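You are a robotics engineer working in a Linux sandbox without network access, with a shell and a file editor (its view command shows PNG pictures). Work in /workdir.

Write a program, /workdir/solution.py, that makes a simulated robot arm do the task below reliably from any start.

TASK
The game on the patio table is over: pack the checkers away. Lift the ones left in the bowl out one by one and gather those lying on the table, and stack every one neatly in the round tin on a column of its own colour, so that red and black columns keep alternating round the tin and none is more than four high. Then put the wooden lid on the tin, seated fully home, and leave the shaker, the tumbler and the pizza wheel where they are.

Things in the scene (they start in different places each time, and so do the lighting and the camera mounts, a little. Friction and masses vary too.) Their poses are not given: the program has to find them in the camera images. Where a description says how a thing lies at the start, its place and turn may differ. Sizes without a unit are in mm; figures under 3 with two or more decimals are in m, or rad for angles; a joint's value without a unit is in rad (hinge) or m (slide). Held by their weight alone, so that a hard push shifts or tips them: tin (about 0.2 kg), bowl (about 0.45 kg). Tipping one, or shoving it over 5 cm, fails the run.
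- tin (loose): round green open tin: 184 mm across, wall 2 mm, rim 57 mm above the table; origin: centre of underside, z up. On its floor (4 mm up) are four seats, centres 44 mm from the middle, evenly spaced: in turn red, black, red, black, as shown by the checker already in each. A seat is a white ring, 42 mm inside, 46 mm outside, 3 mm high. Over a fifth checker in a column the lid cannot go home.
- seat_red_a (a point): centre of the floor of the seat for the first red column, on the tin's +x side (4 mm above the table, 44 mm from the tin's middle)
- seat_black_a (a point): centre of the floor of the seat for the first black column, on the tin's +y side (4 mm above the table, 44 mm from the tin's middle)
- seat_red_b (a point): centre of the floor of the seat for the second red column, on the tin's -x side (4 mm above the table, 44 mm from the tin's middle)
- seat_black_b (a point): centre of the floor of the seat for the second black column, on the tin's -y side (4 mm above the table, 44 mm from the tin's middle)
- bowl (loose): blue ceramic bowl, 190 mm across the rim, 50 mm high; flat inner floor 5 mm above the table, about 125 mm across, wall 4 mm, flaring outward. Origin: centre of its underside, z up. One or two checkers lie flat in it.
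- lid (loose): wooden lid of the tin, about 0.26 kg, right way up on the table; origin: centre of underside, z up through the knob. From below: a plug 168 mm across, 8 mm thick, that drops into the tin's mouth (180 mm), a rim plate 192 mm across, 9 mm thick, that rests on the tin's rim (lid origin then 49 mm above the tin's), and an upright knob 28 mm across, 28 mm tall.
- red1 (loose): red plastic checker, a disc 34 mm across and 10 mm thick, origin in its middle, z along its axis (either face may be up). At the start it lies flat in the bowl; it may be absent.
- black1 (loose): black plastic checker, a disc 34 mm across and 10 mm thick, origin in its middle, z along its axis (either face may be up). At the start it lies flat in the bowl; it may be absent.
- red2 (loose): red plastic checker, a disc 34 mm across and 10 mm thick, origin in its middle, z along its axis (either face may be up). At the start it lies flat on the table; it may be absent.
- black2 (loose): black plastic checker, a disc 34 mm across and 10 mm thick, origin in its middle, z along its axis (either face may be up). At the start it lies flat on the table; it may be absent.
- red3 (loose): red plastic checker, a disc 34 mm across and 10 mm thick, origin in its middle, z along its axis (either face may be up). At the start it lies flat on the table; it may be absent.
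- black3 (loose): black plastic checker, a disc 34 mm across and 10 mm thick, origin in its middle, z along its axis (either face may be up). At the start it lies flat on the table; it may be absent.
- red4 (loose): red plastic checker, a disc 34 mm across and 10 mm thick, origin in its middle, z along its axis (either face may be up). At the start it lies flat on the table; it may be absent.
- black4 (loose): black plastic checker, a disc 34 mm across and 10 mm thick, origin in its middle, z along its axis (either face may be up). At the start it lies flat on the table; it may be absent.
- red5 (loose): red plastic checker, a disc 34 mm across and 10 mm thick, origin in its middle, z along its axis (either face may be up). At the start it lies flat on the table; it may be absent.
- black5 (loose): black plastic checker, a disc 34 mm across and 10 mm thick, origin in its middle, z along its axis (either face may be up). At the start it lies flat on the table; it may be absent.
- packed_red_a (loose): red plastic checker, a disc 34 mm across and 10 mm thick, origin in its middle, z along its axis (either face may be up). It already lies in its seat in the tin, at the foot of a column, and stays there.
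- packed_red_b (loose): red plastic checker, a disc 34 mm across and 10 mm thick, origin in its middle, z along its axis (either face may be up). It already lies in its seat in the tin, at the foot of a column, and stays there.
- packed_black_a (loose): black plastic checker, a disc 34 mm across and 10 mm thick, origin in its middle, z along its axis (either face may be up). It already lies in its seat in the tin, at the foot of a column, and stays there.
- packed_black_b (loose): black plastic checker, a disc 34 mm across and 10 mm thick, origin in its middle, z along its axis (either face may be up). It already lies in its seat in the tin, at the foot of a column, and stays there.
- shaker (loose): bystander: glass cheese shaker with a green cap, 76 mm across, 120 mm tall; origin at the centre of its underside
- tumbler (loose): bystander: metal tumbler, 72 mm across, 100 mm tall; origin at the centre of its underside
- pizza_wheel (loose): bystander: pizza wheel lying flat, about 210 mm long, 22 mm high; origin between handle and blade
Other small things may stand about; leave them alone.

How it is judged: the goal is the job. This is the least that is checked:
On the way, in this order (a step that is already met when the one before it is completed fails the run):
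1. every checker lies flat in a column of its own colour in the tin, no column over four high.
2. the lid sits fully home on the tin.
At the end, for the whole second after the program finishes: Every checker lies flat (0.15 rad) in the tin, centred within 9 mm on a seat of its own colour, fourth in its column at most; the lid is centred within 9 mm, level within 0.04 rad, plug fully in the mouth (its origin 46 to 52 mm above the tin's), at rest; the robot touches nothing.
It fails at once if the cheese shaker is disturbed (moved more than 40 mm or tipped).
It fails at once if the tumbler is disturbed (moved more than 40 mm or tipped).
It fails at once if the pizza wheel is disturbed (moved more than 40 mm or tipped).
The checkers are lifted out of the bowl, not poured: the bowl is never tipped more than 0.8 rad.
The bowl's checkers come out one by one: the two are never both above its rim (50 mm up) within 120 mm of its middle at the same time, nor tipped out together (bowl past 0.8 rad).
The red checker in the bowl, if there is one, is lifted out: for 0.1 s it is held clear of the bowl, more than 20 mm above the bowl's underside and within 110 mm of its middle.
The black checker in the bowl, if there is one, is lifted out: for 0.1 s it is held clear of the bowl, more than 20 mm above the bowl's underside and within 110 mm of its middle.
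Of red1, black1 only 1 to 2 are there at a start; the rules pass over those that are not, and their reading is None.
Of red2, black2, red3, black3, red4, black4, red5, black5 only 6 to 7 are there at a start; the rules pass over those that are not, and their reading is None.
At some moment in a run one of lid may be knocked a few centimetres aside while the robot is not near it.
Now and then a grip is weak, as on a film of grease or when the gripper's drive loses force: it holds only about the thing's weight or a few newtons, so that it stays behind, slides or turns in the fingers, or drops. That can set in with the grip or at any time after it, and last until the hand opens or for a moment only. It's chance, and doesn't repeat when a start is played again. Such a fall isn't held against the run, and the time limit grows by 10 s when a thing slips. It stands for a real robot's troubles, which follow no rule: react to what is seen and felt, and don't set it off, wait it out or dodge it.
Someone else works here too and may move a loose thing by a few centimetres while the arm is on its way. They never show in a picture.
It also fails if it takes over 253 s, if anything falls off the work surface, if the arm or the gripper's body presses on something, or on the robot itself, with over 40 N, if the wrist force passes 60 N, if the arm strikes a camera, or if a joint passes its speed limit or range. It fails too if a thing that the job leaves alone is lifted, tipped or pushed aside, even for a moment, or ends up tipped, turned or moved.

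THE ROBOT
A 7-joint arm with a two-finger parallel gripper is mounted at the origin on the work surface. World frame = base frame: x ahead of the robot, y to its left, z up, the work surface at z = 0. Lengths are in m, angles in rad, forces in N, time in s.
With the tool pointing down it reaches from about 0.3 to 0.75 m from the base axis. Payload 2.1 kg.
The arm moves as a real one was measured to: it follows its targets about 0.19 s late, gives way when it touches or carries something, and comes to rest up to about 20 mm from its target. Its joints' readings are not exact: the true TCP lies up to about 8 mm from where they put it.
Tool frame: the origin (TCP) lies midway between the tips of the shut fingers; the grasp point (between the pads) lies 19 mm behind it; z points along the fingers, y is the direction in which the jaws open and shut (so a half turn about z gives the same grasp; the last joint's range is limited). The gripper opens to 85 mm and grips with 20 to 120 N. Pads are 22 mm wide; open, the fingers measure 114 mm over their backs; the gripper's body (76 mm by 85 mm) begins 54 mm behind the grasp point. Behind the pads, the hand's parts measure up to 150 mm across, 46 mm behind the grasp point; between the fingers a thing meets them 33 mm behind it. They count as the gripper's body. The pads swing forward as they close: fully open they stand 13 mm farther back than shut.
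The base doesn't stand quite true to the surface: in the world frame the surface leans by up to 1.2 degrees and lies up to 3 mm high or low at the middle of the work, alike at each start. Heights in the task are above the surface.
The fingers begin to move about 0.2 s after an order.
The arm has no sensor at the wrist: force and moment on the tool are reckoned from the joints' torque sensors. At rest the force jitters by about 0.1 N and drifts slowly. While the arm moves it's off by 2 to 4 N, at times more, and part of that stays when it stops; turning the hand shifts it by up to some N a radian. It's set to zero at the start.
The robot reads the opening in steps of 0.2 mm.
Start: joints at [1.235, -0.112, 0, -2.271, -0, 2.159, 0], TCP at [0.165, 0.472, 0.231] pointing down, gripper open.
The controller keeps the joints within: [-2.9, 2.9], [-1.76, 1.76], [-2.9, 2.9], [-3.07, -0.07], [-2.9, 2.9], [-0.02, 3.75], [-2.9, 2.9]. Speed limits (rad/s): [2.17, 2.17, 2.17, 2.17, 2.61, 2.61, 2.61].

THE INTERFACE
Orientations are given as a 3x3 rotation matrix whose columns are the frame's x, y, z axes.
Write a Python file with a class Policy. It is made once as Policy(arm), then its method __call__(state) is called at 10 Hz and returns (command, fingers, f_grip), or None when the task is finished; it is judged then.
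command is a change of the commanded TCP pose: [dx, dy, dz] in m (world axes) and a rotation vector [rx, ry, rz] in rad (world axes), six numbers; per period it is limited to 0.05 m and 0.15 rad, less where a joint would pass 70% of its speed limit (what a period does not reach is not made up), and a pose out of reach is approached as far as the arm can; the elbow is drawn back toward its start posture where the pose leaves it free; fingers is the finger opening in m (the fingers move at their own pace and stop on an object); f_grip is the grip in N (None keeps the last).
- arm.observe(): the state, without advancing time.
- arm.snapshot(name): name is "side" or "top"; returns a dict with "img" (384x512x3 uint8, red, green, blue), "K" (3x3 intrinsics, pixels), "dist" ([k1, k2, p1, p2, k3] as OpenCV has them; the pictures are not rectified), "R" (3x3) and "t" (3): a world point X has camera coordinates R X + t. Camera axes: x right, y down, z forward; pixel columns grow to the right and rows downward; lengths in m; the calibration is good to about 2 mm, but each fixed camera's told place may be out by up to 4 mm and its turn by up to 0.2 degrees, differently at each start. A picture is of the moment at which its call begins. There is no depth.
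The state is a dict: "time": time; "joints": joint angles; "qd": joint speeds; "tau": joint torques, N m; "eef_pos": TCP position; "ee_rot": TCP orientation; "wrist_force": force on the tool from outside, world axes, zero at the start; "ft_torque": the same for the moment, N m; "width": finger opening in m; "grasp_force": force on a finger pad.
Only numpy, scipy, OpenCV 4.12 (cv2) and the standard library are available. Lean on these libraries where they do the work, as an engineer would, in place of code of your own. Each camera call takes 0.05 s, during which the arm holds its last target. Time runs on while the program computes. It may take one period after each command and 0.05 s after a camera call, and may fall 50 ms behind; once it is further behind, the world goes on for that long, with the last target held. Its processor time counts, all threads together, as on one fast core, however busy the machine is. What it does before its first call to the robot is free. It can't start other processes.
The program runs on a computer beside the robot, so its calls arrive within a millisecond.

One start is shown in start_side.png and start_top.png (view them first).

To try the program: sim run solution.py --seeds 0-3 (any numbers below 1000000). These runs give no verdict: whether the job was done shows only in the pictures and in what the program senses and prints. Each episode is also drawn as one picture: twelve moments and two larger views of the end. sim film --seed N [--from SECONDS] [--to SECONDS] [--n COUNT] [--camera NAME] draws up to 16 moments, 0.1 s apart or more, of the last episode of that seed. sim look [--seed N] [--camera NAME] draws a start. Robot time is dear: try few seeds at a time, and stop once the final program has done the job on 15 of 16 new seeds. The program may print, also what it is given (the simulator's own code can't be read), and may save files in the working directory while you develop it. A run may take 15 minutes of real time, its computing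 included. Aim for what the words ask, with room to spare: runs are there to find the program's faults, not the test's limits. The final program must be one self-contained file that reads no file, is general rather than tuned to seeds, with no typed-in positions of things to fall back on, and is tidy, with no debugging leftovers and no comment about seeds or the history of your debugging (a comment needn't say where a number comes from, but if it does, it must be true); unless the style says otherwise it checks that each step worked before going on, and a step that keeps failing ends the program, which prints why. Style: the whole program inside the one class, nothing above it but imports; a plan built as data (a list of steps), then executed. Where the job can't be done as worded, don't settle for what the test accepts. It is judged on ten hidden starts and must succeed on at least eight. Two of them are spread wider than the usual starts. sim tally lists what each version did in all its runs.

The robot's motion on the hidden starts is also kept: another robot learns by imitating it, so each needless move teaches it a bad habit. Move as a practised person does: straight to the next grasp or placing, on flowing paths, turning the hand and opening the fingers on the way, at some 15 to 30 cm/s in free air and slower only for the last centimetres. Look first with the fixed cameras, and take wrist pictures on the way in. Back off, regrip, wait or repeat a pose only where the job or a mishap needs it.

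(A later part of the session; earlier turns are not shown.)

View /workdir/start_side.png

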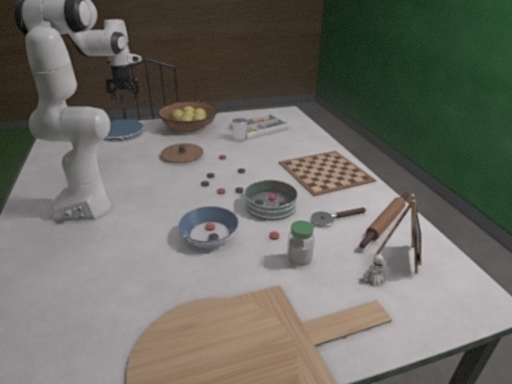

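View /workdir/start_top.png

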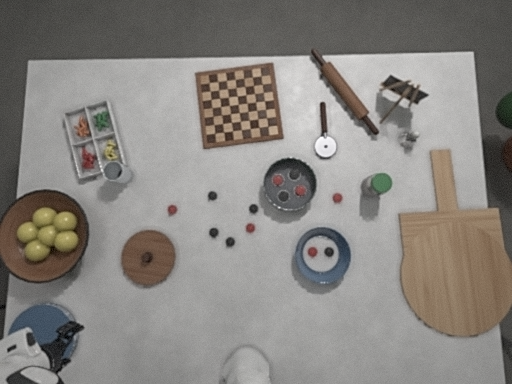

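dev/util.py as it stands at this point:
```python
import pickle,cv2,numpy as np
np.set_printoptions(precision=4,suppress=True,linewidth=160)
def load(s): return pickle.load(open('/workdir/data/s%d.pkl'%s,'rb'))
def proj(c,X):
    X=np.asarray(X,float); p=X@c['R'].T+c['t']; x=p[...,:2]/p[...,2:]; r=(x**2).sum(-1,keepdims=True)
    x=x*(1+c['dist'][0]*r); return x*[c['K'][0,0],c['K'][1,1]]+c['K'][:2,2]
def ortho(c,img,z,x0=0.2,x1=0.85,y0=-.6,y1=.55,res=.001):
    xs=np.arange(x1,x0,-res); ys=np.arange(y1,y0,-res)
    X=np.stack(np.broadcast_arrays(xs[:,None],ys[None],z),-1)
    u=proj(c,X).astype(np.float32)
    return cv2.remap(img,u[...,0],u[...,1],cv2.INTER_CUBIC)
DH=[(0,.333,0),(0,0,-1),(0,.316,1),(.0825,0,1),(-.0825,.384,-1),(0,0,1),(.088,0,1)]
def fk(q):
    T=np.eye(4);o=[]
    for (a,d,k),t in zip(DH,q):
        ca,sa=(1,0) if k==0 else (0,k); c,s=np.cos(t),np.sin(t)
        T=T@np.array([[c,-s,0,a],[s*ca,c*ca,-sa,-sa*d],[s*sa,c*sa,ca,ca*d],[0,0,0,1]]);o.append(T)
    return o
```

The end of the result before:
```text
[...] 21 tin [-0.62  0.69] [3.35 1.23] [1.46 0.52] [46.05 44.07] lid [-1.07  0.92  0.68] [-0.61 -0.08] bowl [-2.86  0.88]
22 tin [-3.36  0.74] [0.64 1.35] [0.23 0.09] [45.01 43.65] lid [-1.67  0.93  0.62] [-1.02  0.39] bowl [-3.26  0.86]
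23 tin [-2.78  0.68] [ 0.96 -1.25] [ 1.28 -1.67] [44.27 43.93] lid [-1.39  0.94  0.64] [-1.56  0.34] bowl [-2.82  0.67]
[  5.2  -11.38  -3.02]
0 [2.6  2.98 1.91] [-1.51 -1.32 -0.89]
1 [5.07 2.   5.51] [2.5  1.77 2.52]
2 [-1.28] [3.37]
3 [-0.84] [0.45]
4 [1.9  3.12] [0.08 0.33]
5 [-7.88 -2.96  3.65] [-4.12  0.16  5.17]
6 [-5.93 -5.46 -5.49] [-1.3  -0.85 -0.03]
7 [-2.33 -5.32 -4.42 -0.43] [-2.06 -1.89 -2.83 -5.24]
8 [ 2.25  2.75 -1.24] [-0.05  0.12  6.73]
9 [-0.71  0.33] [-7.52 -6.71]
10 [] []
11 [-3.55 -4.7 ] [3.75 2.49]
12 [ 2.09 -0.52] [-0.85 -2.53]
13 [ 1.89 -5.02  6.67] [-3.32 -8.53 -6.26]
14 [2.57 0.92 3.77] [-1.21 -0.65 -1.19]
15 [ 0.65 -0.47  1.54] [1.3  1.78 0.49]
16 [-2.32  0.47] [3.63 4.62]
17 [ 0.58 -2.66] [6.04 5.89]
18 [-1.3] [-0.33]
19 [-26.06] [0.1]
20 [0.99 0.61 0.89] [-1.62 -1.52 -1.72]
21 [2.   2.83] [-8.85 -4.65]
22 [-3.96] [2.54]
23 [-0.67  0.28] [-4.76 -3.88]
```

```bash
cd /workdir; cat > solution.py <<'E'
from collections import deque
from types import SimpleNamespace

import cv2
import numpy as np
from scipy import ndimage
from scipy.optimize import least_squares
from scipy.spatial.transform import Rotation


class Policy:
    """Stacks the checkers in the tin by colour, then puts the lid on.

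    A survey with the top camera gives a plan, a list of steps. Each step is a
    generator that yields once per control period and raises Mishap if its check fails.

    A "spot" is (x, y, height above the table) as the top camera sees it. A Kalman
    filter, fed with sightings of the wrist's round cap and with fingertip touches,
    turns spots into the TCP readings that reach them.
    """

    class Mishap(Exception):
        """A step did not work; the message says why."""

    # The things (m).
    PLANE = np.array([0.006, -0.011, -0.0058])  # table: z = PLANE . (x, y, 1)
    DISC_R, DISC_H = 0.017, 0.010
    TIN_R, TIN_H, TIN_FLOOR, SEAT_R = 0.092, 0.057, 0.004, 0.044
    BOWL_R, BOWL_H, BOWL_FLOOR, BOWL_FLOOR_R = 0.095, 0.050, 0.005, 0.0625
    LID_R, LID_H, LID_HOME, KNOB_R, KNOB_H = 0.096, 0.017, 0.049, 0.014, 0.028
    COLUMN_MAX, FEWEST_CHECKERS = 4, 7
    OFF_SEAT = 0.0065  # a checker farther than this from its seat is set down again

    # The robot: modified DH rows (a, d, alpha in quarter turns) and lengths on the tool axis.
    DH = ((0, 0.333, 0), (0, 0, -1), (0, 0.316, 1), (0.0825, 0, 1),
          (-0.0825, 0.384, -1), (0, 0, 1), (0.088, 0, 1))
    CAP_BACK, CAP_R = 0.348, 0.034
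    REACH = (0.27, 0.78)

    # The motion.
    DT, LAG = 0.1, 0.19
    SPEED, CREEP, ACCEL, TURN_RATE = 0.28, 0.018, 0.6, 1.0
    TIP_GAP, KNOB_GAP = 0.003, 0.004  # fingertips above what a gripped thing stands on
    DISC_GRIP, LID_GRIP = 35.0, 80.0
    TRIES, TIME_LIMIT = 5, 245.0

    def __init__(self, arm):
        cv2.setNumThreads(1)
        self.arm = arm
        self.state = None
        self.job = self.execute()

        # Filter state: 6 joint offsets, top camera shift and turn, table plane, cap offset.
        sigma = np.r_[[0.004] * 6, [0.0025] * 3, [0.0015] * 3, 0.003, 0.002, 0.0015, [0.0007] * 3]
        self.errors, self.cov = np.zeros(len(sigma)), np.diag(sigma ** 2)
        self.last_cap = np.zeros(3)

        self.tin = self.bowl = self.lid = None
        self.columns, self.loose, self.clutter = [], [], np.empty((0, 3))
        self.total = 0  # checkers known to exist, packed or not
        self.held = None
        self.unsure_at = self.lost = None

        self.ref = self.command = None  # x, y, z, yaw, lean
        self.command_rot = None
        self.trim = np.zeros(6)
        self.sent = deque(maxlen=8)
        self.felt = deque(maxlen=7)
        self.pressing = False
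        self.fingers, self.grip = 0.085, self.DISC_GRIP

    def __call__(self, state):
        self.state = state
        self.felt.append(np.r_[state["wrist_force"], state["ft_torque"]])
        if self.ref is None:
            rot = state["ee_rot"]
            self.ref = np.r_[state["eef_pos"], np.arctan2(rot[1, 0], rot[0, 0]), 0.0]
            self.command, self.command_rot = state["eef_pos"].copy(), Rotation.from_matrix(rot)
        try:
            next(self.job)
        except StopIteration:
            return None
        return self.servo(), self.fingers, self.grip

    # ------------------------------------------------------------------ the plan

    def make_plan(self):
        """The bowl's checkers, then the others colour by colour, then the lid."""
        in_bowl = sorted(c.colour for c in self.loose if c.place == "bowl")
        others = [c for c in self.loose if c.place != "bowl"]
        others.sort(key=lambda c: (c.place != "tin", [c.colour] != in_bowl[-1:], c.colour))
        return ([("stack", colour, "bowl") for colour in in_bowl]
                + [("stack", c.colour, c.place) for c in others]
                + [("close_tin",)])

    def execute(self):
        """Runs the plan. A step may hand back a new plan for the rest of the job."""
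        plan, failures = [("survey",)], 0
        while plan:
            name, *args = plan[0]
            try:
                if self.unsure_at is not None:
                    yield from self.look_again()
                new_plan = yield from getattr(self, name)(*args)
                plan, failures = new_plan or plan[1:], 0
            except self.Mishap as why:
                failures += 1
                print(f"{self.state['time']:.1f} s, {' '.join(plan[0])}: {why}")
                if failures == self.TRIES:
                    print(f"Stopping: this step failed {failures} times.")
                    return
            if plan and self.state["time"] > self.TIME_LIMIT:
                print(f"Stopping: out of time with {len(plan)} steps left.")
                return
        print(f"Done: columns of {[c.count for c in self.columns]}, lid home.")

    # ------------------------------------------------------------------ the steps

    def survey(self):
        picture = self.scan()
        yield
        if None in (self.tin, self.bowl, self.lid) or not self.columns:
            raise self.Mishap("cannot find the tin, the bowl and the lid")
        self.clutter = self.find_clutter(picture)
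        return self.make_plan()

    def stack(self, colour, place):
        """Takes one checker of this colour and sets it on a column of its own."""
        if self.held is None:
            wanted = [c for c in self.loose if (c.colour, c.place) == (colour, place)]
            if not wanted or place != "tin" and any(c.place == "tin" for c in self.loose):
                return self.make_plan()
            yield from self.pick_checker(min(wanted, key=lambda c: self.gap(c.spot, self.ref)))
        yield from self.place_checker()

    def close_tin(self):
        """Makes sure on the way to the lid that all is packed, then seats the lid."""
        if self.held is None:
            lid = self.lid
            pose = self.best_grasp(lid.spot + [0, 0, self.LID_H + self.KNOB_GAP], (0.06,), lid)
            on_tin = self.gap(lid.spot, self.tin.spot) < self.TIN_R + self.LID_R - 0.02
            height = yield from self.reach_for(lid, self.LID_H, self.KNOB_GAP, pose, feel=on_tin)
            if on_tin and self.lid_is_home(height - self.LID_H):
                yield from self.withdraw()
                return None
            if not on_tin:
                self.scan()
                if self.loose:
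                    return self.make_plan()
                self.check_packed()
            yield from self.grasp(lid, 2 * self.KNOB_R, self.LID_GRIP)
        yield from self.seat_lid()
        yield from self.withdraw()

    def check_packed(self):
        if not all(c.checked for c in self.columns):
            self.unsure_at = self.tin.spot
            raise self.Mishap("the columns could not be checked")
        if self.missing() > 0 or self.total < len(self.columns) + self.FEWEST_CHECKERS:
            self.unsure_at = self.lid.spot
            raise self.Mishap("a checker is neither packed nor in sight")

    def pick_checker(self, checker):
        column = self.choose_column(checker.colour)
        outward = self.seat(column) - self.tin.spot
        pose = self.best_grasp(checker.spot + [0, 0, self.TIP_GAP], (0.056, 0.05, 0.044), checker,
                               next_yaw=np.arctan2(outward[1], outward[0]), leans=(0, 0.35, -0.35))
        yield from self.reach_for(checker, 0.0, 0.0005 if pose.lean else self.TIP_GAP, pose,
                                  feel=checker.place == "tin" and not checker.on_column)
        yield from self.grasp(checker, 2 * self.DISC_R, self.DISC_GRIP)

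    def place_checker(self):
        checker = self.held
        column = self.choose_column(checker.colour)
        pose = self.best_grasp(self.seat(column) + [0, 0, self.TIP_GAP], (0.046,), column,
                               leans=(self.ref[4],))
        early = yield from self.set_down(lambda: self.seat(column), pose)
        if early is None or early > 1.5 * self.DISC_H:
            self.unsure_at = self.tin.spot
            raise self.Mishap("the column is not where it was seen")
        yield from self.release(pose.width)
        column.count += 1 + min(0, round(early / self.DISC_H))
        column.offset, column.checked = np.zeros(2), False

    def seat_lid(self):
        """Lowers the lid; if its plug catches on the rim, shifts it away from that side."""
        shift = np.array([0, 0, self.LID_HOME])
        bearing = np.arctan2(self.tin.spot[1], self.tin.spot[0])
        pose = SimpleNamespace(yaw=np.clip(self.ref[3], bearing - 2.5, bearing + 2.5), lean=0.0)
        for tries_left in (3, 2, 1, 0):
            early = yield from self.set_down(lambda: self.tin.spot + shift, pose)
            if early is None:
                self.unsure_at = self.tin.spot
                raise self.Mishap("the tin is not under the lid")
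            if early < 0.0045 or not tries_left:
                break
            moment = self.load()[3:]
            toward_contact = np.array([-moment[1], moment[0]])
            shift[:2] -= 0.005 * toward_contact / np.linalg.norm(toward_contact)
        yield from self.release(0.06)
        self.lid.spot, self.lid.side = self.tin.spot + shift, None
        if early >= 0.0045:
            self.unsure_at = self.tin.spot
            raise self.Mishap("the lid did not go fully home")

    def lid_is_home(self, height):
        return self.gap(self.lid.spot, self.tin.spot) < 0.008 and height < self.LID_HOME + 0.0025

    def withdraw(self):
        clear = self.TIN_H + self.LID_H + self.KNOB_H + 0.03
        goal = np.r_[self.ref[:2], self.reading(self.tin.spot + [0, 0, clear])[2]]
        yield from self.travel(lambda: goal, self.ref[3], 0.0)
        yield from self.wait(lambda: self.state["eef_pos"][2] > goal[2] - 0.01, 1.0)

    def look_again(self):
        """After a mishap: swings the arm aside as far as needed to see what happened."""
        spot, self.unsure_at = self.unsure_at, None
        bearing = np.arctan2(spot[1], spot[0])
        side = np.sign(np.arctan2(self.ref[1], self.ref[0]) - 1.3 * bearing) or 1.0
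        picture = self.scan()
        for swing in (0.7 * side, -0.7 * side):
            found = self.lost is not None and self.missing() <= 0
            if found or self.lost is None and self.in_view(picture, spot, 0.1):
                break
            goal = np.r_[0.4 * self.unit(bearing + swing), 0.13]
            yaw = np.clip(self.ref[3], bearing + swing - 2.4, bearing + swing + 2.4)
            yield from self.travel(lambda: goal, yaw, self.ref[4] if self.held else 0.0)
            yield from self.wait(lambda: self.gap(self.state["eef_pos"], goal) < 0.015, 1.0)
            picture = self.scan()
            if self.lost and self.missing() > 0 and self.gap(spot, self.tin.spot) < self.TIN_R:
                # Dropped in the tin and nowhere to be seen: it lies squarely on its like.
                own = [c for c in self.columns if c.colour == self.lost]
                min(own, key=lambda c: self.gap(self.seat(c), spot)).count += 1
        self.lost = None

    # ------------------------------------------------------------------ handling

    def reach_for(self, thing, floor, gap, pose, feel=False):
        """Brings the open fingers round a thing, to close `gap` above the level `floor` on it.

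        Feels for that level if asked to, or while its height is uncertain. Returns its height.
        """
        corner = 0.011 * abs(np.sin(pose.lean))  # a leaning pad's low corner
        touch = floor + corner - self.pad_retreat(pose.width)
        hold = floor + corner + gap - self.pad_retreat(2 * self.DISC_R)
        row = self.reading_model(thing.spot)[2]
        calibrate = not feel and not thing.on_column and row @ self.cov @ row > 0.0011 ** 2
        level = touch if feel or calibrate else hold
        early = yield from self.travel(
            lambda: self.reading(thing.spot + [0, 0, level]), pose.yaw, pose.lean, watch=thing,
            width=pose.width, overshoot=0.03 if feel else 0.012 if calibrate else 0.0)
        if feel and early is not None and (thing is self.lid or early < 0.007):
            thing.spot[2] += early
        elif calibrate and early is not None and early < 0.003 + 2.5 * np.sqrt(row @ self.cov @ row):
            self.learn(row[None], [row @ self.errors + early], 0.0005)
        elif feel or calibrate or early is not None and early > 0.002:
            self.unsure_at = thing.spot
            raise self.Mishap("the fingers did not come down where expected")
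        elif early is not None:
            hold += 0.003
        self.pressing = False
        goal = self.reading(thing.spot + [0, 0, hold])
        self.ref[:3] = goal
        yield from self.wait(lambda: self.state["eef_pos"][2] < goal[2] + 0.004
                             and self.gap(self.state["eef_pos"], goal) < 0.003, 1.0)
        return thing.spot[2] + floor

    def grasp(self, thing, size, force):
        """Closes on a thing, looking round meanwhile, and notes where it sits in the hand."""
        self.fingers, self.grip = 0.0, force
        yield
        if thing is not self.lid:
            self.scan()
        width = np.inf
        for _ in range(20):
            yield
            width, before = self.state["width"], width
            if width < size - 0.008 or before - width < 0.0005 and self.state["grasp_force"] > 0.02 \
                    and width < size + 0.004:
                break
        if abs(width - size) > 0.004:
            yield from self.release(max(width, size) + 0.012)
            self.unsure_at = thing.spot
            raise self.Mishap(f"the fingers closed to {1000 * width:.0f} mm")
        rot = self.state["ee_rot"]
        thing.in_hand = rot.T @ (self.reading(thing.spot) - self.state["eef_pos"]) * [1, 0, 1]
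        thing.size = size
        self.loose = [c for c in self.loose if c is not thing]
        self.held = thing

    def set_down(self, spot, pose):
        """Lowers the held thing onto spot(). Returns how early it touched, None if it did not."""
        in_hand = self.hand(pose.yaw, pose.lean).apply(self.held.in_hand)
        return (yield from self.travel(lambda: self.reading(spot()) - in_hand, pose.yaw, pose.lean,
                                       watch=self.tin, overshoot=0.015))

    def release(self, width):
        self.held, self.fingers = None, width
        yield from self.wait(lambda: self.state["width"] > width - 0.005, 1.5)

    def check_grip(self):
        thing = self.held
        if thing is None or self.state["width"] > thing.size - 0.008:
            return
        self.held = None
        here = self.state["eef_pos"]
        if thing is not self.lid and np.linalg.norm(here - self.reading(thing.spot)) < 0.04:
            self.loose.append(thing)
            raise self.Mishap("the checker stayed behind")
        self.unsure_at = np.r_[here[:2], 0.0]
        self.lost = thing.colour
        raise self.Mishap("it slipped out of the fingers")

    def choose_column(self, colour):
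        own = [c for c in self.columns if c.colour == colour and c.count < self.COLUMN_MAX]
        if not own:
            raise self.Mishap(f"both {colour} columns are full")
        strays = [c for c in self.loose if c.place == "tin"]
        return min(own, key=lambda c: (any(self.gap(s.spot, self.seat(c)) < 0.03 for s in strays),
                                       c.count, self.gap(self.seat(c), self.ref)))

    def seat(self, column):
        """The spot where the next checker of a column belongs."""
        return np.r_[self.tin.spot[:2] + self.SEAT_R * self.unit(self.tin.turn + column.angle),
                     self.TIN_FLOOR + column.count * self.DISC_H]

    def missing(self):
        in_hand = self.held is not None and self.held is not self.lid
        return self.total - sum(c.count for c in self.columns) - len(self.loose) - in_hand

    def obstacles(self, skip):
        """Spots along the upper edges of everything but `skip` and the held thing."""
        rims = [(self.tin, self.TIN_R - 0.001, self.TIN_H), (self.lid, self.LID_R, self.LID_H),
                (self.lid, self.KNOB_R, self.LID_H + self.KNOB_H)]
        rims += [(self.bowl, r, h) for r, h in np.linspace((self.BOWL_FLOOR_R + 0.002, 0.012),
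                                                           (self.BOWL_R, self.BOWL_H), 4)]
        rims += [(c, self.DISC_R, self.DISC_H) for c in self.loose]
        edges = [self.hoop(thing.spot + [0, 0, h], r) for thing, r, h in rims
                 if thing is not skip and thing is not self.held]
        edges += [self.hoop(self.seat(c), self.DISC_R) for c in self.columns if c is not skip]
        return np.vstack(edges + [self.clutter])

    def best_grasp(self, spot, widths, skip, next_yaw=None, leans=(0.0,)):
        """The yaw, lean and opening at a spot that leave room all round with least turning."""
        points = self.obstacles(skip) - spot
        points = points[np.hypot(points[:, 0], points[:, 1]) < 0.1]
        bearing = np.arctan2(spot[1], spot[0])
        yaws = bearing + np.linspace(-2.4, 2.4, 61)
        turning = abs(yaws - self.ref[3]) + 0.25 * abs(yaws - bearing)
        if next_yaw is not None:
            onward = abs((yaws - next_yaw + np.pi / 2) % np.pi - np.pi / 2)
            turning += onward + 0.3 * (onward ** 2 + (yaws - self.ref[3]) ** 2)
        options = []
        for lean in leans:
            x, y, z = np.moveaxis(points @ self.hand(yaws, lean).as_matrix(), 2, 0)
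            for width in widths:
                # Pads, finger links, knuckles and body: half sizes and distance behind the tips.
                parts = ((0.011, width / 2 + 0.012, -0.004), (0.018, width / 2 + 0.03, 0.036),
                         (0.019, width / 2 + 0.04, 0.06), (0.04, 0.043, 0.07))
                room = np.full(len(yaws), (width - 2 * self.DISC_R) / 2 if len(widths) > 1 else 0.013)
                for half_x, half_y, back in parts:
                    outside = np.maximum(np.maximum(abs(x) - half_x, abs(y) - half_y), z + back)
                    room = np.minimum(room, outside.min(axis=1, initial=1.0))
                cost = turning - 800 * room + 12 * abs(lean)
                k = cost.argmin()
                options.append(SimpleNamespace(yaw=yaws[k], lean=lean, width=width, room=room[k],
                                               cost=cost[k]))
            if max(option.room for option in options) > 0.003:
                break
        return min(options, key=lambda option: option.cost)

    # ------------------------------------------------------------------ motion

    def route(self, start, end):
        """An arch from start to end over whatever is between, and where its bent part lies."""
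        points = self.obstacles(None)
        run = end[:2] - start[:2]
        length = max(np.linalg.norm(run), 1e-6)
        radius, hang = (self.LID_R + 0.025, 0.022) if self.held is self.lid else (0.08, 0.0)
        if length < 0.015:
            knees = [max(start[2], end[2]) + 0.003] * 2
            top = knees[0] + 0.003 + (0.0 if self.held or end[2] > start[2] + 0.02 else 0.012)
        else:
            knees = [max(p[2] + 0.02, hang + points[self.gap(points, p) < radius + 0.015, 2].max(initial=0))
                     for p in (start, end)]
            knees = [p[2] if p[2] > 0.09 and knee <= p[2] + 0.02 else knee
                     for p, knee in zip((start, end), knees)]
            along = np.clip((points[:, :2] - start[:2]) @ run / length ** 2, 0, 1)
            below = points[self.gap(points, start[:2] + along[:, None] * run) < radius, 2]
            top = max(below.max(initial=0) + hang + 0.03, *knees)
        bend = np.r_[run / length * min(0.07, length / 2), 0]
        up, down = np.r_[start[:2], top], np.r_[end[:2], top]
        t = np.linspace(0, 1, 16)[:, None]
        corners = [(1 - t) ** 2 * a + 2 * t * (1 - t) * b + t ** 2 * c
                   for a, b, c in ((np.r_[start[:2], knees[0]], up, up + bend),
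                                   (down - bend, down, np.r_[end[:2], knees[1]]))]
        path = np.vstack([start, *corners, end])
        arc = np.r_[0, np.cumsum(np.linalg.norm(np.diff(path, axis=0), axis=1))]
        return path, arc

    def travel(self, goal, yaw, lean, watch=None, width=None, overshoot=0.0):
        """Moves the TCP to goal(), which may drift meanwhile, keeping an eye on `watch`.

        With `overshoot` it creeps on downward by that much until it touches. Returns the
        height above the goal at which the hand touched something, or None.
        """
        start, end = self.ref.copy(), goal()
        path, arc = self.route(start[:3], end)
        free_from, free_to, length = arc[1], arc[-2], arc[-1]
        turn = np.array([yaw, lean]) - start[3:]
        free_speed = min(self.SPEED, self.TURN_RATE * (free_to - free_from) / (np.linalg.norm(turn) + 1e-6))
        stop = length + (overshoot + 0.005 if overshoot else 0.0)
        done, speed, drift, waited, tick = 0.0, 0.0, np.zeros(3), 0, 0
        self.pressing = False
        while done < stop:
            left = length - done
            to_free = max(free_from - done, done - free_to, 0.0)
            limit = np.sqrt(free_speed ** 2 + self.ACCEL * to_free)
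            if watch is None:
                limit = min(limit, self.CREEP + np.sqrt(self.ACCEL * left))
            else:
                limit = min(limit, self.CREEP + 2.8 * max(0.0, left - (0.005 if overshoot else 0.0)))
            speed = min(speed + self.ACCEL * self.DT, limit, self.SPEED)
            if watch is not None and done > free_to and left < 0.012 and waited < 10:
                astray = self.gap(self.state["eef_pos"], self.ref) > 0.002 + max(left, 0.0)
                if astray or width and abs(self.state["width"] - width) > 0.006:
                    speed, waited = 0.0, waited + 1
            done = min(done + speed * self.DT, stop)
            share = np.clip((done - free_from) / (free_to - free_from), 0, 1)
            if share > 0:
                drift += np.clip(0.5 * (goal() - end - drift), -0.008, 0.008)
            if width and self.state["eef_pos"][2] > min(start[2] + 0.03, path[1, 2] - 0.005):
                self.fingers = width
            self.ref = np.r_[[np.interp(done, arc, axis) for axis in path.T] + drift,
                             start[3:] + turn * share]
            yield
            self.check_grip()
            if done > free_to and tick > 5 and self.load()[2] > (3.5 if left < 0.012 else 8.0):
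                # Take back the way the target had run ahead, so that the hand rests lightly.
                self.pressing = True
                self.ref[2] = self.state["eef_pos"][2] + 0.002
                return self.state["eef_pos"][2] - goal()[2]
            tick += 1
            if watch is not None and left > 0.008 and tick % 2 == 0:
                self.glance(watch, "top" if tick % 4 and left > 0.04 else "side")
                if self.gap(goal(), end) > 0.018 or done > free_to and self.gap(goal(), end + drift) > 0.008:
                    raise self.Mishap("the target was moved")
        return None

    def wait(self, until, seconds):
        for _ in range(round(seconds / self.DT)):
            if until():
                return
            yield

    def load(self):
        """Force and moment on the tool, less what they were a moment ago."""
        felt = np.array(self.felt)
        return felt[-1] - np.median(felt[:-2], axis=0)

    def servo(self):
        """The command for this period: the reference plus a trim against friction and sag.

        The trim follows the difference between the commands of one lag ago and the arm's pose.
        """
        now = self.state["time"]
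        if len(self.sent) > 3:
            times, places, rots = zip(*self.sent)
            index = np.searchsorted(times, now - self.LAG + np.linspace(-0.095, 0.095, 20)) - 1
            weights = np.bincount(index.clip(0), minlength=len(times))
            twist = Rotation.concatenate(rots).mean(weights) * Rotation.from_matrix(self.state["ee_rot"].T)
            behind = np.r_[np.average(places, 0, weights) - self.state["eef_pos"], twist.as_rotvec()]
            pace = np.linalg.norm(places[-1] - places[-4]) / 0.03
            gain = np.array([0.6, 0.6, 0.5, 0.3, 0.3, 0.3]) / (1 + pace ** 2)
            if not self.pressing:
                self.trim += gain * (behind - self.trim)
                self.trim[:3] = self.trim[:3].clip(-0.03, 0.03)
        step = self.limited(self.ref[:3] + self.trim[:3] - self.command, 0.04)
        wanted = Rotation.from_rotvec(self.trim[3:]) * self.hand(*self.ref[3:])
        twist = self.limited((wanted * self.command_rot.inv()).as_rotvec(), 0.12)
        self.command = self.command + step
        self.command_rot = Rotation.from_rotvec(twist) * self.command_rot
        self.sent.append((self.arm.observe()["time"], self.command, self.command_rot))
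        return np.r_[step, twist]

    # ------------------------------------------------------------------ the arm and its errors

    def hand(self, yaw, lean):
        """The tool pointing at the table, turned by yaw and leaning about the jaws' axis."""
        level = Rotation.from_rotvec([self.PLANE[1], -self.PLANE[0], 0])
        return level * Rotation.from_euler("ZYX", np.stack(np.broadcast_arrays(yaw, lean, np.pi), -1))

    @staticmethod
    def pad_retreat(width):
        """How far behind the TCP the fingertips stand at an opening."""
        return 0.013 * (width / 0.085) ** 2.6

    def links(self, joints):
        """The seven joint frames as 4x4 matrices."""
        frames = [np.eye(4)]
        for (a, d, quarter), q in zip(self.DH, joints):
            link = np.eye(4)
            link[:3, :3] = Rotation.from_euler("XZ", [quarter * np.pi / 2, q]).as_matrix()
            link[:3, 3] = [a, 0, 0] + d * link[:3, 2]
            frames.append(frames[-1] @ link)
        return np.array(frames[1:])

    def joint_model(self, point, joints):
        """How a point on the hand shifts with the offsets of the first six joints."""
        frames = self.links(joints)[:6]
        return np.cross(frames[:, :3, 2], point - frames[:, :3, 3]).T

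    def posture(self, point):
        """Joint angles, elbow up, that put the downward TCP at a point."""
        upper, fore = np.hypot(0.316, 0.0825), np.hypot(0.384, 0.0825)
        out, rise = np.hypot(*point[:2]) - 0.088, point[2] + 0.2804 - 0.333
        span = min(np.hypot(out, rise), upper + fore - 1e-3)
        shoulder = np.arccos((upper ** 2 + span ** 2 - fore ** 2) / (2 * upper * span))
        elbow = np.arccos((upper ** 2 + fore ** 2 - span ** 2) / (2 * upper * fore))
        q2 = np.arctan2(out, rise) - shoulder - np.arctan2(0.0825, 0.316)
        q4 = elbow - np.pi - np.arctan2(0.0825, 0.316) - np.arctan2(0.0825, 0.384)
        return [np.arctan2(point[1], point[0]), q2, 0, q4, 0, q2 - q4, 0]

    def sight_model(self, point, shift):
        """How a point seems to move sideways in the top camera, given how it truly shifts."""
        ray = point - self.top_eye
        shift = shift.copy()
        shift[:, 6:9], shift[:, 9:12] = np.eye(3), np.cross(np.eye(3), ray).T
        return np.c_[np.eye(2), -ray[:2] / ray[2]] @ shift

    def reading_model(self, spot):
        """How the TCP reading that reaches a spot depends on the filter's state."""
        point = self.world(spot)
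        model = np.zeros((3, len(self.errors)))
        model[2, 12:15] = spot[0] - np.mean(self.REACH), spot[1], 1
        model[:2] = -self.sight_model(point, model)
        model[:, :6] = -self.joint_model(point, self.posture(point))
        return model

    def reading(self, spot):
        return self.world(spot) + self.reading_model(spot) @ self.errors

    def learn(self, model, measured, sigma):
        gain = self.cov @ model.T @ np.linalg.inv(model @ self.cov @ model.T + sigma ** 2 * np.eye(len(model)))
        self.errors = self.errors + gain @ (measured - model @ self.errors)
        self.cov = self.cov - gain @ model @ self.cov

    def sight_cap(self, picture):
        """Compares the wrist's dark cap in a top picture with where the joints put it."""
        state = picture.state
        cap = state["eef_pos"] - self.CAP_BACK * state["ee_rot"][:, 2]
        pixel = self.project(picture, cap)[0]
        inside = np.all((pixel > 25) & (pixel < np.array(picture.img.shape[1::-1]) - 25))
        if not inside or np.linalg.norm(cap - self.last_cap) < 0.03:
            return
        shift = np.zeros((3, len(self.errors)))
        shift[:, :6], shift[:, 15:] = self.joint_model(cap, state["joints"]), np.eye(3)
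        model = self.sight_model(cap, shift)
        guess = np.r_[cap[:2] + model @ self.errors, cap[2] - self.PLANE @ [*cap[:2], 1]]
        seen, quality = self.fit_circle(picture, guess, self.CAP_R, "black", 0.012)
        seen, quality = self.fit_circle(picture, seen, self.CAP_R, "black", 0.005)
        if quality > 0.8:
            self.learn(model, seen[:2] - cap[:2], 0.001)
            self.last_cap = cap

    # ------------------------------------------------------------------ keeping track of the scene

    def scan(self):
        """Updates all that the top camera can see; what the arm hides is remembered."""
        picture = self.snapshot("top")
        self.sight_cap(picture)
        self.find_vessels(picture)
        if None in (self.tin, self.bowl, self.lid):
            return picture
        seen = self.find_checkers(picture, np.array([0.45, 0.0, 0.0]), (0.34, 0.62))
        known = [c for c in self.loose if c.place == "tin" or not self.in_view(picture, c.spot, 0.025)
                 and all(self.gap(c.spot, s.spot) > 0.025 for s in seen)]
        self.loose = known + seen
        self.inspect_tin(picture)
        for ghost in sorted(known, key=lambda c: min([1.0] + [self.gap(c.spot, s.spot) for s in seen
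                                                              if s.colour == c.colour])):
            # One too many: a remembered checker has been moved into view.
            if self.total and self.missing() < 0 and self.gap(ghost.spot, self.ref) > 0.02:
                self.loose = [c for c in self.loose if c is not ghost]
        self.total = self.total or -self.missing()
        side = self.snapshot("side")
        for thing in (self.tin, self.lid, *seen):
            if self.in_view(picture, thing.spot, thing.radius) and self.in_view(side, thing.spot, thing.radius):
                thing.side = (side, thing.spot.copy())
        return picture

    def glance(self, thing, camera):
        """A quick look on the way, to see whether the target is still in its place."""
        picture = self.snapshot(camera)
        if camera == "side":
            spot = self.track_from_side(picture, thing)
            if spot is not None and self.gap(spot, thing.spot) > 0.009:
                thing.spot = spot
                if thing is self.tin or thing.place == "bowl":
                    self.unsure_at = spot
                    raise self.Mishap("things were moved")
            return
        self.sight_cap(picture)
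        if not self.in_view(picture, thing.spot, thing.radius + 0.008):
            return
        if thing.colour is None:
            self.find_vessels(picture)
            if thing is self.tin:
                self.inspect_tin(picture)
        elif thing.place != "tin":
            others = [c for c in self.loose if c is not thing]
            seen = [s.spot for s in self.find_checkers(picture, thing.spot, 0.09) if s.colour == thing.colour
                    and all(self.gap(s.spot, c.spot) > 0.015 for c in others)]
            thing.spot = min(seen, key=lambda spot: self.gap(spot, thing.spot), default=thing.spot)

    @staticmethod
    def thing(spot, radius, colour=None, place=None, on_column=False):
        return SimpleNamespace(spot=np.array(spot), radius=radius, colour=colour, place=place,
                               on_column=on_column, side=None, turn=0.0, in_hand=None, size=None)

    def find_vessels(self, picture):
        """Tin, bowl and lid: three dark circles of much the same size, told apart by hue."""
        step, middle = 0.004, np.array([0.5, 0.0, self.DISC_H])
        view, spots = self.rectify(picture, middle, (0.38, 0.66), step)
        warmth = self.shade(view, "brown")
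        warmth = cv2.filter2D(warmth - np.median(warmth), -1, self.ring(0.07, 0.088, step))
        found = {}
        for peak in self.peaks(self.roundness(view, 0.097, step), 0.42, 21):
            name = "lid" if warmth[peak] > 0.1 else "tin" if self.dark_floor(view, peak, step) else "bowl"
            if name not in found and self.reachable(spots[peak]) and self.in_view(picture, spots[peak], 0.085):
                found[name] = spots[peak]
        if "tin" in found:
            spot = self.along_ray(picture, found["tin"], self.TIN_H) * [1, 1, 0]
            self.tin = self.tin or self.thing(spot, self.TIN_R)
            if self.gap(spot, self.tin.spot) > 0.012:
                self.tin.spot, self.tin.side = spot, None
                for column in self.columns:
                    column.checked = False
        if "bowl" in found:
            rim = self.along_ray(picture, found["bowl"], self.BOWL_H)
            spot = self.fit_circle(picture, rim, self.BOWL_R, "blue", 0.008)[0] * [1, 1, 0]
            self.bowl = self.thing(spot, self.BOWL_R)
        if "lid" in found and self.tin and (self.lid is None or self.held is not self.lid):
            height = np.interp(self.gap(found["lid"], self.tin.spot), (0.02, 0.09, 0.11, 0.17, 0.18),
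                               (self.LID_HOME + 0.004, self.TIN_H, 0.035, 0.03, 0.0))
            top = self.along_ray(picture, found["lid"], height + self.LID_H)
            spot = self.fit_circle(picture, top, self.LID_R, "brown", 0.008)[0] - [0, 0, self.LID_H]
            self.lid = self.lid or self.thing(spot, self.LID_R)
            self.lid.spot = spot

    def dark_floor(self, view, peak, step):
        """The tin is grey all through; the bowl has a floor much whiter than its wall."""
        radius = np.hypot(*(np.indices(view.shape[:2]) - np.reshape(peak, (2, 1, 1)))) * step
        red = view[..., 0]
        return np.median(red[radius < 0.05]) < 0.8 * np.percentile(red[(radius > 0.105) & (radius < 0.13)], 70)

    def find_discs(self, picture, middle, half, evenness):
        """Round patches of a checker's size and colour: (colour, spot, redness around it)."""
        step = 0.002
        view, spots = self.rectify(picture, middle, half, step)
        redness = self.shade(view, "red") - picture.redness
        core = self.ring(0.0, 0.013, step, 0.026)
        spokes = self.unit(np.arange(24) * np.pi / 12) / step
        discs = []
        for colour, shade in (("red", redness), ("black", self.shade(view, "black"))):
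            contrast = cv2.filter2D(shade, -1, core - self.ring(0.021, 0.026, step))
            for peak in self.peaks(contrast, 0.17 if colour == "red" else 0.25, 11):
                inner, outer, hue, ground = (
                    ndimage.map_coordinates(image, (peak + spokes * r).T, order=1, mode="nearest")
                    for image, r in ((shade, 0.011), (shade, 0.023), (redness, 0.008), (redness, 0.03)))
                if (np.sort(inner - outer)[4] > evenness * contrast[peak] and self.reachable(spots[peak])
                        and (hue.mean() > 0.24 if colour == "red" else hue.mean() < 0.07)):
                    discs.append((colour, spots[peak], np.median(ground)))
        return discs

    def find_checkers(self, picture, middle, half):
        """The checkers in view outside the tin."""
        checkers = []
        for colour, spot, _ in self.find_discs(picture, np.r_[middle[:2], 0.008], half, 0.5):
            if self.gap(spot, self.tin.spot) < self.TIN_R + 0.008 or not self.in_view(picture, spot, 0.022):
                continue
            place, floor = "table", 0.0
            if self.gap(spot, self.bowl.spot) < self.BOWL_FLOOR_R + 0.01:
                place, floor = "bowl", self.BOWL_FLOOR
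            elif self.gap(spot, self.lid.spot) < self.LID_R:
                place, floor = "lid", self.LID_H
            spot, quality = self.fit_circle(picture, self.along_ray(picture, spot, floor + 0.006),
                                            self.DISC_R - 0.002, colour, 0.006)
            if quality > 0.85 and self.gap(spot, self.lid.spot) > self.KNOB_R + 0.014:
                same = [c for c in self.loose if c.colour == colour and self.gap(c.spot, spot) < 0.004]
                checkers += same[:1] or [self.thing([*spot[:2], floor], self.DISC_R, colour, place)]
        return checkers

    def inspect_tin(self, picture):
        """Locates the seats from the columns, and lists checkers that lie wrongly in the tin."""
        tin = self.tin
        covered = self.held is not self.lid and self.gap(self.lid.spot, tin.spot) < 0.17
        if covered or not self.in_view(picture, tin.spot, self.TIN_R - 0.005):
            return
        first = not self.columns
        self.columns = self.columns or [
            SimpleNamespace(colour=colour, angle=k * np.pi / 2, count=1, offset=np.zeros(2), checked=True)
            for k, colour in enumerate(("red", "black") * 2)]
        angles = np.array([c.angle for c in self.columns])

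        def seats(pose):
            return pose[..., None, :2] + self.SEAT_R * self.unit(pose[..., 2:] + angles)

        # Coarse search for the pattern of four columns.
        step, half = 0.002, 0.09
        poses = np.mgrid[-0.012:0.012:9j, -0.012:0.012:9j, -1.55:1.55:45j].reshape(3, -1).T + [0, 0, tin.turn]
        kernel = self.ring(0.0, 0.014, step, 0.025) - self.ring(0.02, 0.025, step)
        score = 0.0
        for column, places in zip(self.columns, seats(poses).transpose(1, 2, 0)):
            view, _ = self.rectify(picture, np.r_[tin.spot[:2], self.seat(column)[2]], half, step)
            contrast = cv2.filter2D(self.shade(view, column.colour), -1, kernel)
            weight = 2.0 if column.colour == "red" else 1.0
            score = score + weight * ndimage.map_coordinates(contrast, (places + half) / step, order=1)
        pose = poses[score.argmax()] + [*tin.spot[:2], 0]

        # The top of each column, then the tin's pose that explains them best.
        tops, weights = [], []
        for column, xy in zip(self.columns, seats(pose)):
            top, quality = self.fit_circle(picture, np.r_[xy, self.seat(column)[2] - 0.002], self.DISC_R,
                                           column.colour, 0.007, wall=(column.count - 1) * self.DISC_H)
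            tops.append(top[:2])
            weights.append(quality ** 2 * (1.0 if column.checked else 0.4) + 0.01)
        bases = np.array(tops) - [c.offset for c in self.columns]
        pose = least_squares(lambda p: ((seats(p) - bases) * np.c_[weights]).ravel(), pose,
                             loss="soft_l1", f_scale=0.0007, x_scale=[1, 1, 20]).x
        if first or np.mean(self.gap(seats(pose), seats(np.r_[tin.spot[:2], tin.turn]))) > 0.003:
            tin.spot, tin.turn = np.r_[pose[:2], 0.0], pose[2]

        strays = [c for c in self.loose if c.on_column and c.colour == min(
            self.columns, key=lambda column: self.gap(self.seat(column), c.spot)).colour]
        for column, top in zip(self.columns, tops):
            offset = top - self.seat(column)[:2]
            taken = any(self.gap(s.spot, top) < self.DISC_R for s in strays)
            if np.linalg.norm(offset) > self.OFF_SEAT and column.count > 1 and not taken:
                column.count -= self.lost != column.colour
                strays.append(self.thing([*top, self.seat(column)[2]], self.DISC_R, column.colour, "tin", True))
            elif not column.checked:
                column.offset, column.checked = offset, True
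        self.loose = [c for c in self.loose if c.place != "tin"] + strays
        if self.missing() > 0:
            self.loose += self.find_fallen(picture)

    def find_fallen(self, picture):
        """The likeliest place in the tin of a checker that is on no column of its colour."""
        step, options = 0.002, []
        view, spots = self.rectify(picture, self.tin.spot + [0, 0, self.TIN_FLOOR + self.DISC_H], 0.11, step)
        redness = self.shade(view, "red") - picture.redness
        core = self.ring(0.0, 0.014, step, 0.025)
        for colour, shade in (("red", 2 * redness), ("black", self.shade(view, "black") - redness.clip(0))):
            if self.lost not in (None, colour):
                continue
            contrast = cv2.filter2D(shade, -1, core - self.ring(0.02, 0.025, step))
            contrast[self.gap(spots, self.tin.spot) > self.TIN_R - self.DISC_R + 0.002] = 0
            for column in self.columns:
                if column.colour == colour:
                    contrast[self.gap(spots, self.seat(column)) < 0.02] = 0
            options += [(contrast[peak], colour, spots[peak]) for peak in self.peaks(contrast, 0.22, 11)]
        if not options:
            return []
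        _, colour, spot = max(options, key=lambda option: option[0])
        under = [self.seat(c)[2] for c in self.columns if self.gap(self.seat(c), spot) < 0.02]
        floor = max(under, default=self.TIN_FLOOR)
        spot, _ = self.fit_circle(picture, self.along_ray(picture, spot, floor + 0.008), self.DISC_R, colour, 0.005)
        return [self.thing([*spot[:2], floor], self.DISC_R, colour, "tin", bool(under))]

    def find_clutter(self, picture):
        """Spots on the bystanders: round ones by their outline, wooden ones by their hue."""
        step = 0.003
        view, spots = self.rectify(picture, np.array([0.55, 0.0, self.DISC_H]), (0.32, 0.66), step)
        warmth, redness, dark = (self.shade(view, kind) for kind in ("brown", "red", "black"))
        wooden = ndimage.binary_opening(warmth - np.median(warmth) > 0.12, iterations=2)
        edge = spots[wooden & ~ndimage.binary_erosion(wooden)][::2]
        known = (self.tin, self.bowl, self.lid, *self.loose)
        for thing in known:
            edge = edge[self.gap(edge, thing.spot) > thing.radius + 0.012]
        clutter = [edge * [1, 1, 0] + [0, 0, 0.022]]
        outline = self.roundness(view, 0.039, step, either_way=True)
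        for thing in known:
            outline[self.gap(spots, thing.spot) < thing.radius + 0.03] = 0
        outline[wooden] = 0
        hub = cv2.filter2D(dark, -1, self.ring(0, 0.005, step, 0.02) - self.ring(0.011, 0.02, step))
        rounds = self.peaks(outline, 0.25, 15)[:3]
        blade = max(rounds, key=ndimage.maximum_filter(hub, 3).__getitem__, default=None)
        for peak in rounds:
            height = 0.022 if peak == blade else 0.12 if redness[peak] < picture.redness - 0.1 else 0.1
            clutter.append(self.hoop(self.along_ray(picture, spots[peak], height), 0.039))
        return np.vstack(clutter)

    def track_from_side(self, picture, thing):
        """Where a thing is now, by its patch in an earlier side picture; None if unclear."""
        if thing.side is None:
            return None
        earlier, spot = thing.side
        if thing.colour:
            outline = np.vstack([self.hoop(spot + [0, 0, h], thing.radius + 0.005) for h in (0, self.DISC_H)])
        else:
            outline = np.vstack([self.hoop(spot + [0, 0, h], thing.radius + 0.005) for h in (0, 0.03)])
        x, y, w, h = cv2.boundingRect(self.project(picture, self.world(outline)).astype(np.float32))
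        margin = 20
        if min(x, y) < margin or x + w + margin > picture.img.shape[1] or y + h + margin > picture.img.shape[0]:
            return None
        pixels = np.mgrid[y:y + h, x:x + w][::-1].reshape(2, -1).T
        mask = ~self.hidden(picture, picture.eye + self.rays(picture, pixels)).reshape(h, w)
        if mask.mean() < (0.9 if thing.colour else 0.35):
            return None
        window = picture.img[y - margin:y + h + margin, x - margin:x + w + margin]
        match = cv2.matchTemplate(window, earlier.img[y:y + h, x:x + w], cv2.TM_CCOEFF_NORMED,
                                  mask=mask.astype(np.uint8))
        match = cv2.resize(np.nan_to_num(match, posinf=0, neginf=0), None, fx=5, fy=5, interpolation=cv2.INTER_CUBIC)
        point = self.world(spot)
        options = []
        for peak in self.peaks(match, max(0.8, match.max() - 0.12), 15):
            shift = (np.array(peak[::-1]) - 2) / 5 - margin
            ray = self.rays(picture, self.project(picture, point) + shift)[0]
            options.append(np.r_[(picture.eye + ray * (point[2] - picture.eye[2]) / ray[2])[:2], spot[2]])
        others = [c for c in self.loose if c is not thing and thing.colour]
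        return min((s for s in options if self.gap(s, spot) < 0.08
                    and all(self.gap(s, c.spot) > 0.025 for c in others)),
                   key=lambda s: self.gap(s, thing.spot), default=None)

    # ------------------------------------------------------------------ pictures

    def snapshot(self, name):
        """A picture, with the arm at that moment as a set of spheres."""
        state = self.arm.observe()
        picture = SimpleNamespace(state=state, **{k: np.asarray(v) for k, v in self.arm.snapshot(name).items()})
        picture.eye = -picture.R.T @ picture.t
        if name == "top":
            self.top_eye = picture.eye
            picture.redness = np.median(self.shade(picture.img[96:-96:4, 128:-128:4].astype(np.float32), "red"))
        frames = self.links(state["joints"])
        joint, across = frames[:, :3, 3], frames[4, :3, 1]
        tcp, (ahead, jaw, down) = state["eef_pos"], state["ee_rot"].T
        tips = (state["width"] / 2 + 0.005) * jaw
        limbs = [(joint[0] * 0, joint[1], 0.11), (joint[1], joint[2], 0.1), (joint[2], joint[3], 0.11),
                 (joint[3], joint[4], 0.07), ((joint[3] + joint[4]) / 2 + 0.03 * across, joint[4] + 0.07 * across, 0.06),
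                 (joint[4], joint[6], 0.055), (tcp - 0.34 * down, tcp - 0.12 * down, 0.05),
                 (tcp - 0.2 * down, tcp - 0.2 * down + 0.04 * (ahead + jaw), 0.045),
                 (tcp - 0.09 * down - 0.05 * jaw, tcp - 0.09 * down + 0.05 * jaw, 0.03),
                 (tcp - 0.055 * down - tips - 0.015 * jaw, tcp - 0.055 * down + tips + 0.015 * jaw, 0.026)]
        limbs += [(tcp + s * tips - 0.008 * down, tcp + s * tips - 0.04 * down, 0.017) for s in (1, -1)]
        if self.held is not None:
            limbs.append((tcp, tcp, self.held.radius + 0.005))
        picture.spheres = np.vstack([np.linspace([*a, r], [*b, r], 7) for a, b, r in limbs])
        return picture

    @staticmethod
    def hidden(picture, points):
        """Which of these world points have the arm on their line of sight."""
        rays = points - picture.eye
        centres = picture.spheres[:, :3] - picture.eye
        along = rays / np.linalg.norm(rays, axis=1, keepdims=True) @ centres.T
        return ((centres ** 2).sum(1) - along ** 2 < picture.spheres[:, 3] ** 2).any(axis=1)

    def in_view(self, picture, spot, radius):
        return not self.hidden(picture, self.world(np.vstack([spot, self.hoop(spot, radius)]))).any()

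    @staticmethod
    def project(picture, points):
        return cv2.projectPoints(np.reshape(points, (-1, 3)), cv2.Rodrigues(picture.R)[0], picture.t,
                                 picture.K, picture.dist)[0][:, 0]

    @staticmethod
    def rays(picture, pixels):
        flat = cv2.undistortPoints(np.ascontiguousarray(pixels, float)[:, None], picture.K, picture.dist)[:, 0]
        return np.c_[flat, np.ones(len(flat))] @ picture.R

    def along_ray(self, picture, spot, height):
        """The spot at another height that the camera sees in the same place."""
        ray = self.world(spot) - picture.eye
        return np.r_[spot[:2] + ray[:2] / ray[2] * (height - spot[2]), height]

    def rectify(self, picture, middle, half, step):
        """A true-to-scale view round a spot (rows along x, columns along y) and each pixel's spot."""
        n = np.round(np.broadcast_to(half, 2) / step).astype(int)
        corner = middle - np.r_[n * step, 0]
        axes = np.array([[0, 1], [1, 0], self.PLANE[1::-1]]) * step
        to_camera = np.c_[picture.R @ axes, picture.R @ self.world(corner) + picture.t]
        maps = cv2.initUndistortRectifyMap(picture.K, picture.dist, np.linalg.inv(to_camera), np.eye(3),
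                                           tuple(2 * n[::-1] + 1), cv2.CV_32FC1)
        view = cv2.remap(picture.img, *maps, cv2.INTER_CUBIC, borderMode=cv2.BORDER_REPLICATE)
        spots = corner + step * np.moveaxis(np.indices((*view.shape[:2], 1))[..., 0], 0, 2)
        return view.astype(np.float32), spots

    @staticmethod
    def shade(view, kind):
        """How black, red, brown or blue each pixel is, on a log scale to discount the lighting."""
        mix = {"black": (-0.3, -0.5, -0.2), "red": (1, -0.7, -0.3), "brown": (1, 0, -1), "blue": (-1, 0, 1)}
        return cv2.transform(cv2.log(view + 10), np.float32([mix[kind]]))

    def roundness(self, view, radius, step, either_way=False):
        """For each pixel, how fully the edges at this radius close round it."""
        gx, gy = np.gradient(-cv2.GaussianBlur(self.shade(view, "black"), (0, 0), 0.8))
        strength, angle = cv2.cartToPolar(gx, gy)
        strength /= strength + 0.02
        kernel = self.ring(radius - step, radius + step, step)
        x, y = np.indices(kernel.shape) - len(kernel) // 2
        fold = 2 if either_way else 1
        return sum(cv2.filter2D(strength * wave(fold * angle), -1, kernel * wave(fold * np.arctan2(y, x)))
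                   for wave in (np.cos, np.sin))

    def fit_circle(self, picture, spot, radius, kind, span, wall=0.0):
        """Refines the centre of a disc, or of a cylinder's top, from its outline.

        Returns the centre and the share of the outline that agrees with it.
        """
        step, spokes = 0.001, 48
        n, low = round((radius + span) / step) + 3, round((radius - span) / step)
        shade = cv2.GaussianBlur(self.shade(self.rectify(picture, spot, n * step, step)[0], kind), (0, 0), 1.5)
        polar = cv2.warpPolar(shade, (4 * n, spokes), (n, n), n, cv2.INTER_LINEAR + cv2.WARP_FILL_OUTLIERS)
        fall = ndimage.gaussian_filter1d(polar, 3, axis=1, order=1)[:, 4 * low:-12]
        reach = (low + fall.argmin(axis=1) / 4) * step
        ways = self.unit(np.arange(spokes) * 2 * np.pi / spokes)[:, ::-1]
        eye = picture.eye - self.world(spot)
        reach -= np.maximum(0, ways @ eye[:2] - radius) * wall / (eye[2] + wall)  # the wall in sight
        edge = ways * reach[:, None]
        fit = least_squares(lambda p: np.r_[self.gap(edge, p) - radius - p[2], p[2]], np.zeros(3),
                            loss="cauchy", f_scale=step, x_scale=step, ftol=1e-3)
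        agreed = np.mean(abs(fit.fun[:-1]) < 2 * step) if abs(fit.x[2]) < 0.004 else 0.0
        return spot + np.r_[fit.x[:2], 0], agreed

    @staticmethod
    def ring(inner, outer, step, size=None):
        """A kernel that averages over a ring."""
        n = int((size or outer) / step) + 1
        radius = np.hypot(*np.mgrid[-n:n + 1, -n:n + 1]) * step
        kernel = np.float32((radius >= inner) & (radius <= outer))
        return kernel / kernel.sum()

    @staticmethod
    def peaks(score, least, size):
        """Local maxima above `least`, best first."""
        found = np.argwhere((score == cv2.dilate(score, np.ones((size, size)))) & (score > least))
        return sorted(map(tuple, found), key=lambda peak: -score[peak])

    # ------------------------------------------------------------------ geometry

    def world(self, spot):
        point = np.array(spot, float)
        point[..., 2] += point[..., :2] @ self.PLANE[:2] + self.PLANE[2]
        return point

    def reachable(self, spot):
        return self.REACH[0] < np.hypot(*spot[:2]) < self.REACH[1]

    def hoop(self, spot, radius):
        angles = np.linspace(0, 2 * np.pi, 16 + int(500 * radius), endpoint=False)
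        return spot + np.c_[radius * self.unit(angles), np.zeros(len(angles))]

    @staticmethod
    def unit(angle):
        return np.stack([np.cos(angle), np.sin(angle)], axis=-1)

    @staticmethod
    def gap(a, b):
        """Horizontal distance."""
        return np.linalg.norm(a[..., :2] - b[..., :2], axis=-1)

    @staticmethod
    def limited(vector, most):
        return vector * most / max(np.linalg.norm(vector), most)
E
cat > dev/off.py <<'E'
import sys,time; sys.path.insert(0,'/workdir')
from util import *
from solution import Policy
class Arm:
    def __init__(s,d): s.d=d
    def observe(s): return s.d['st']
    def snapshot(s,n): return s.d[n][0]
o=[]
for s in range(24):
    d=load(s); p=Policy(Arm(d)); t=time.process_time(); p(d['st']); t1=time.process_time(); p(d['st']); t2=time.process_time()
    print(s,p.total,[c.colour[0]+c.place[0] for c in p.loose],round(t1-t,3),round(t2-t1,3))
    c=d['top'][0]; im=cv2.resize(c['img'],None,fx=1.5,fy=1.5)
    for u in proj(c,p.world(p.obstacles(None))): cv2.circle(im,tuple(((u+.5)*1.5).astype(int)),1,(255,255,0),-1)
    o.append(im[130:450,90:700])
cv2.imwrite('v.png',np.vstack([np.hstack(o[i:i+3]) for i in range(0,24,3)])[...,::-1])
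E
cd dev; OPENBLAS_NUM_THREADS=1 python3 off.py
```

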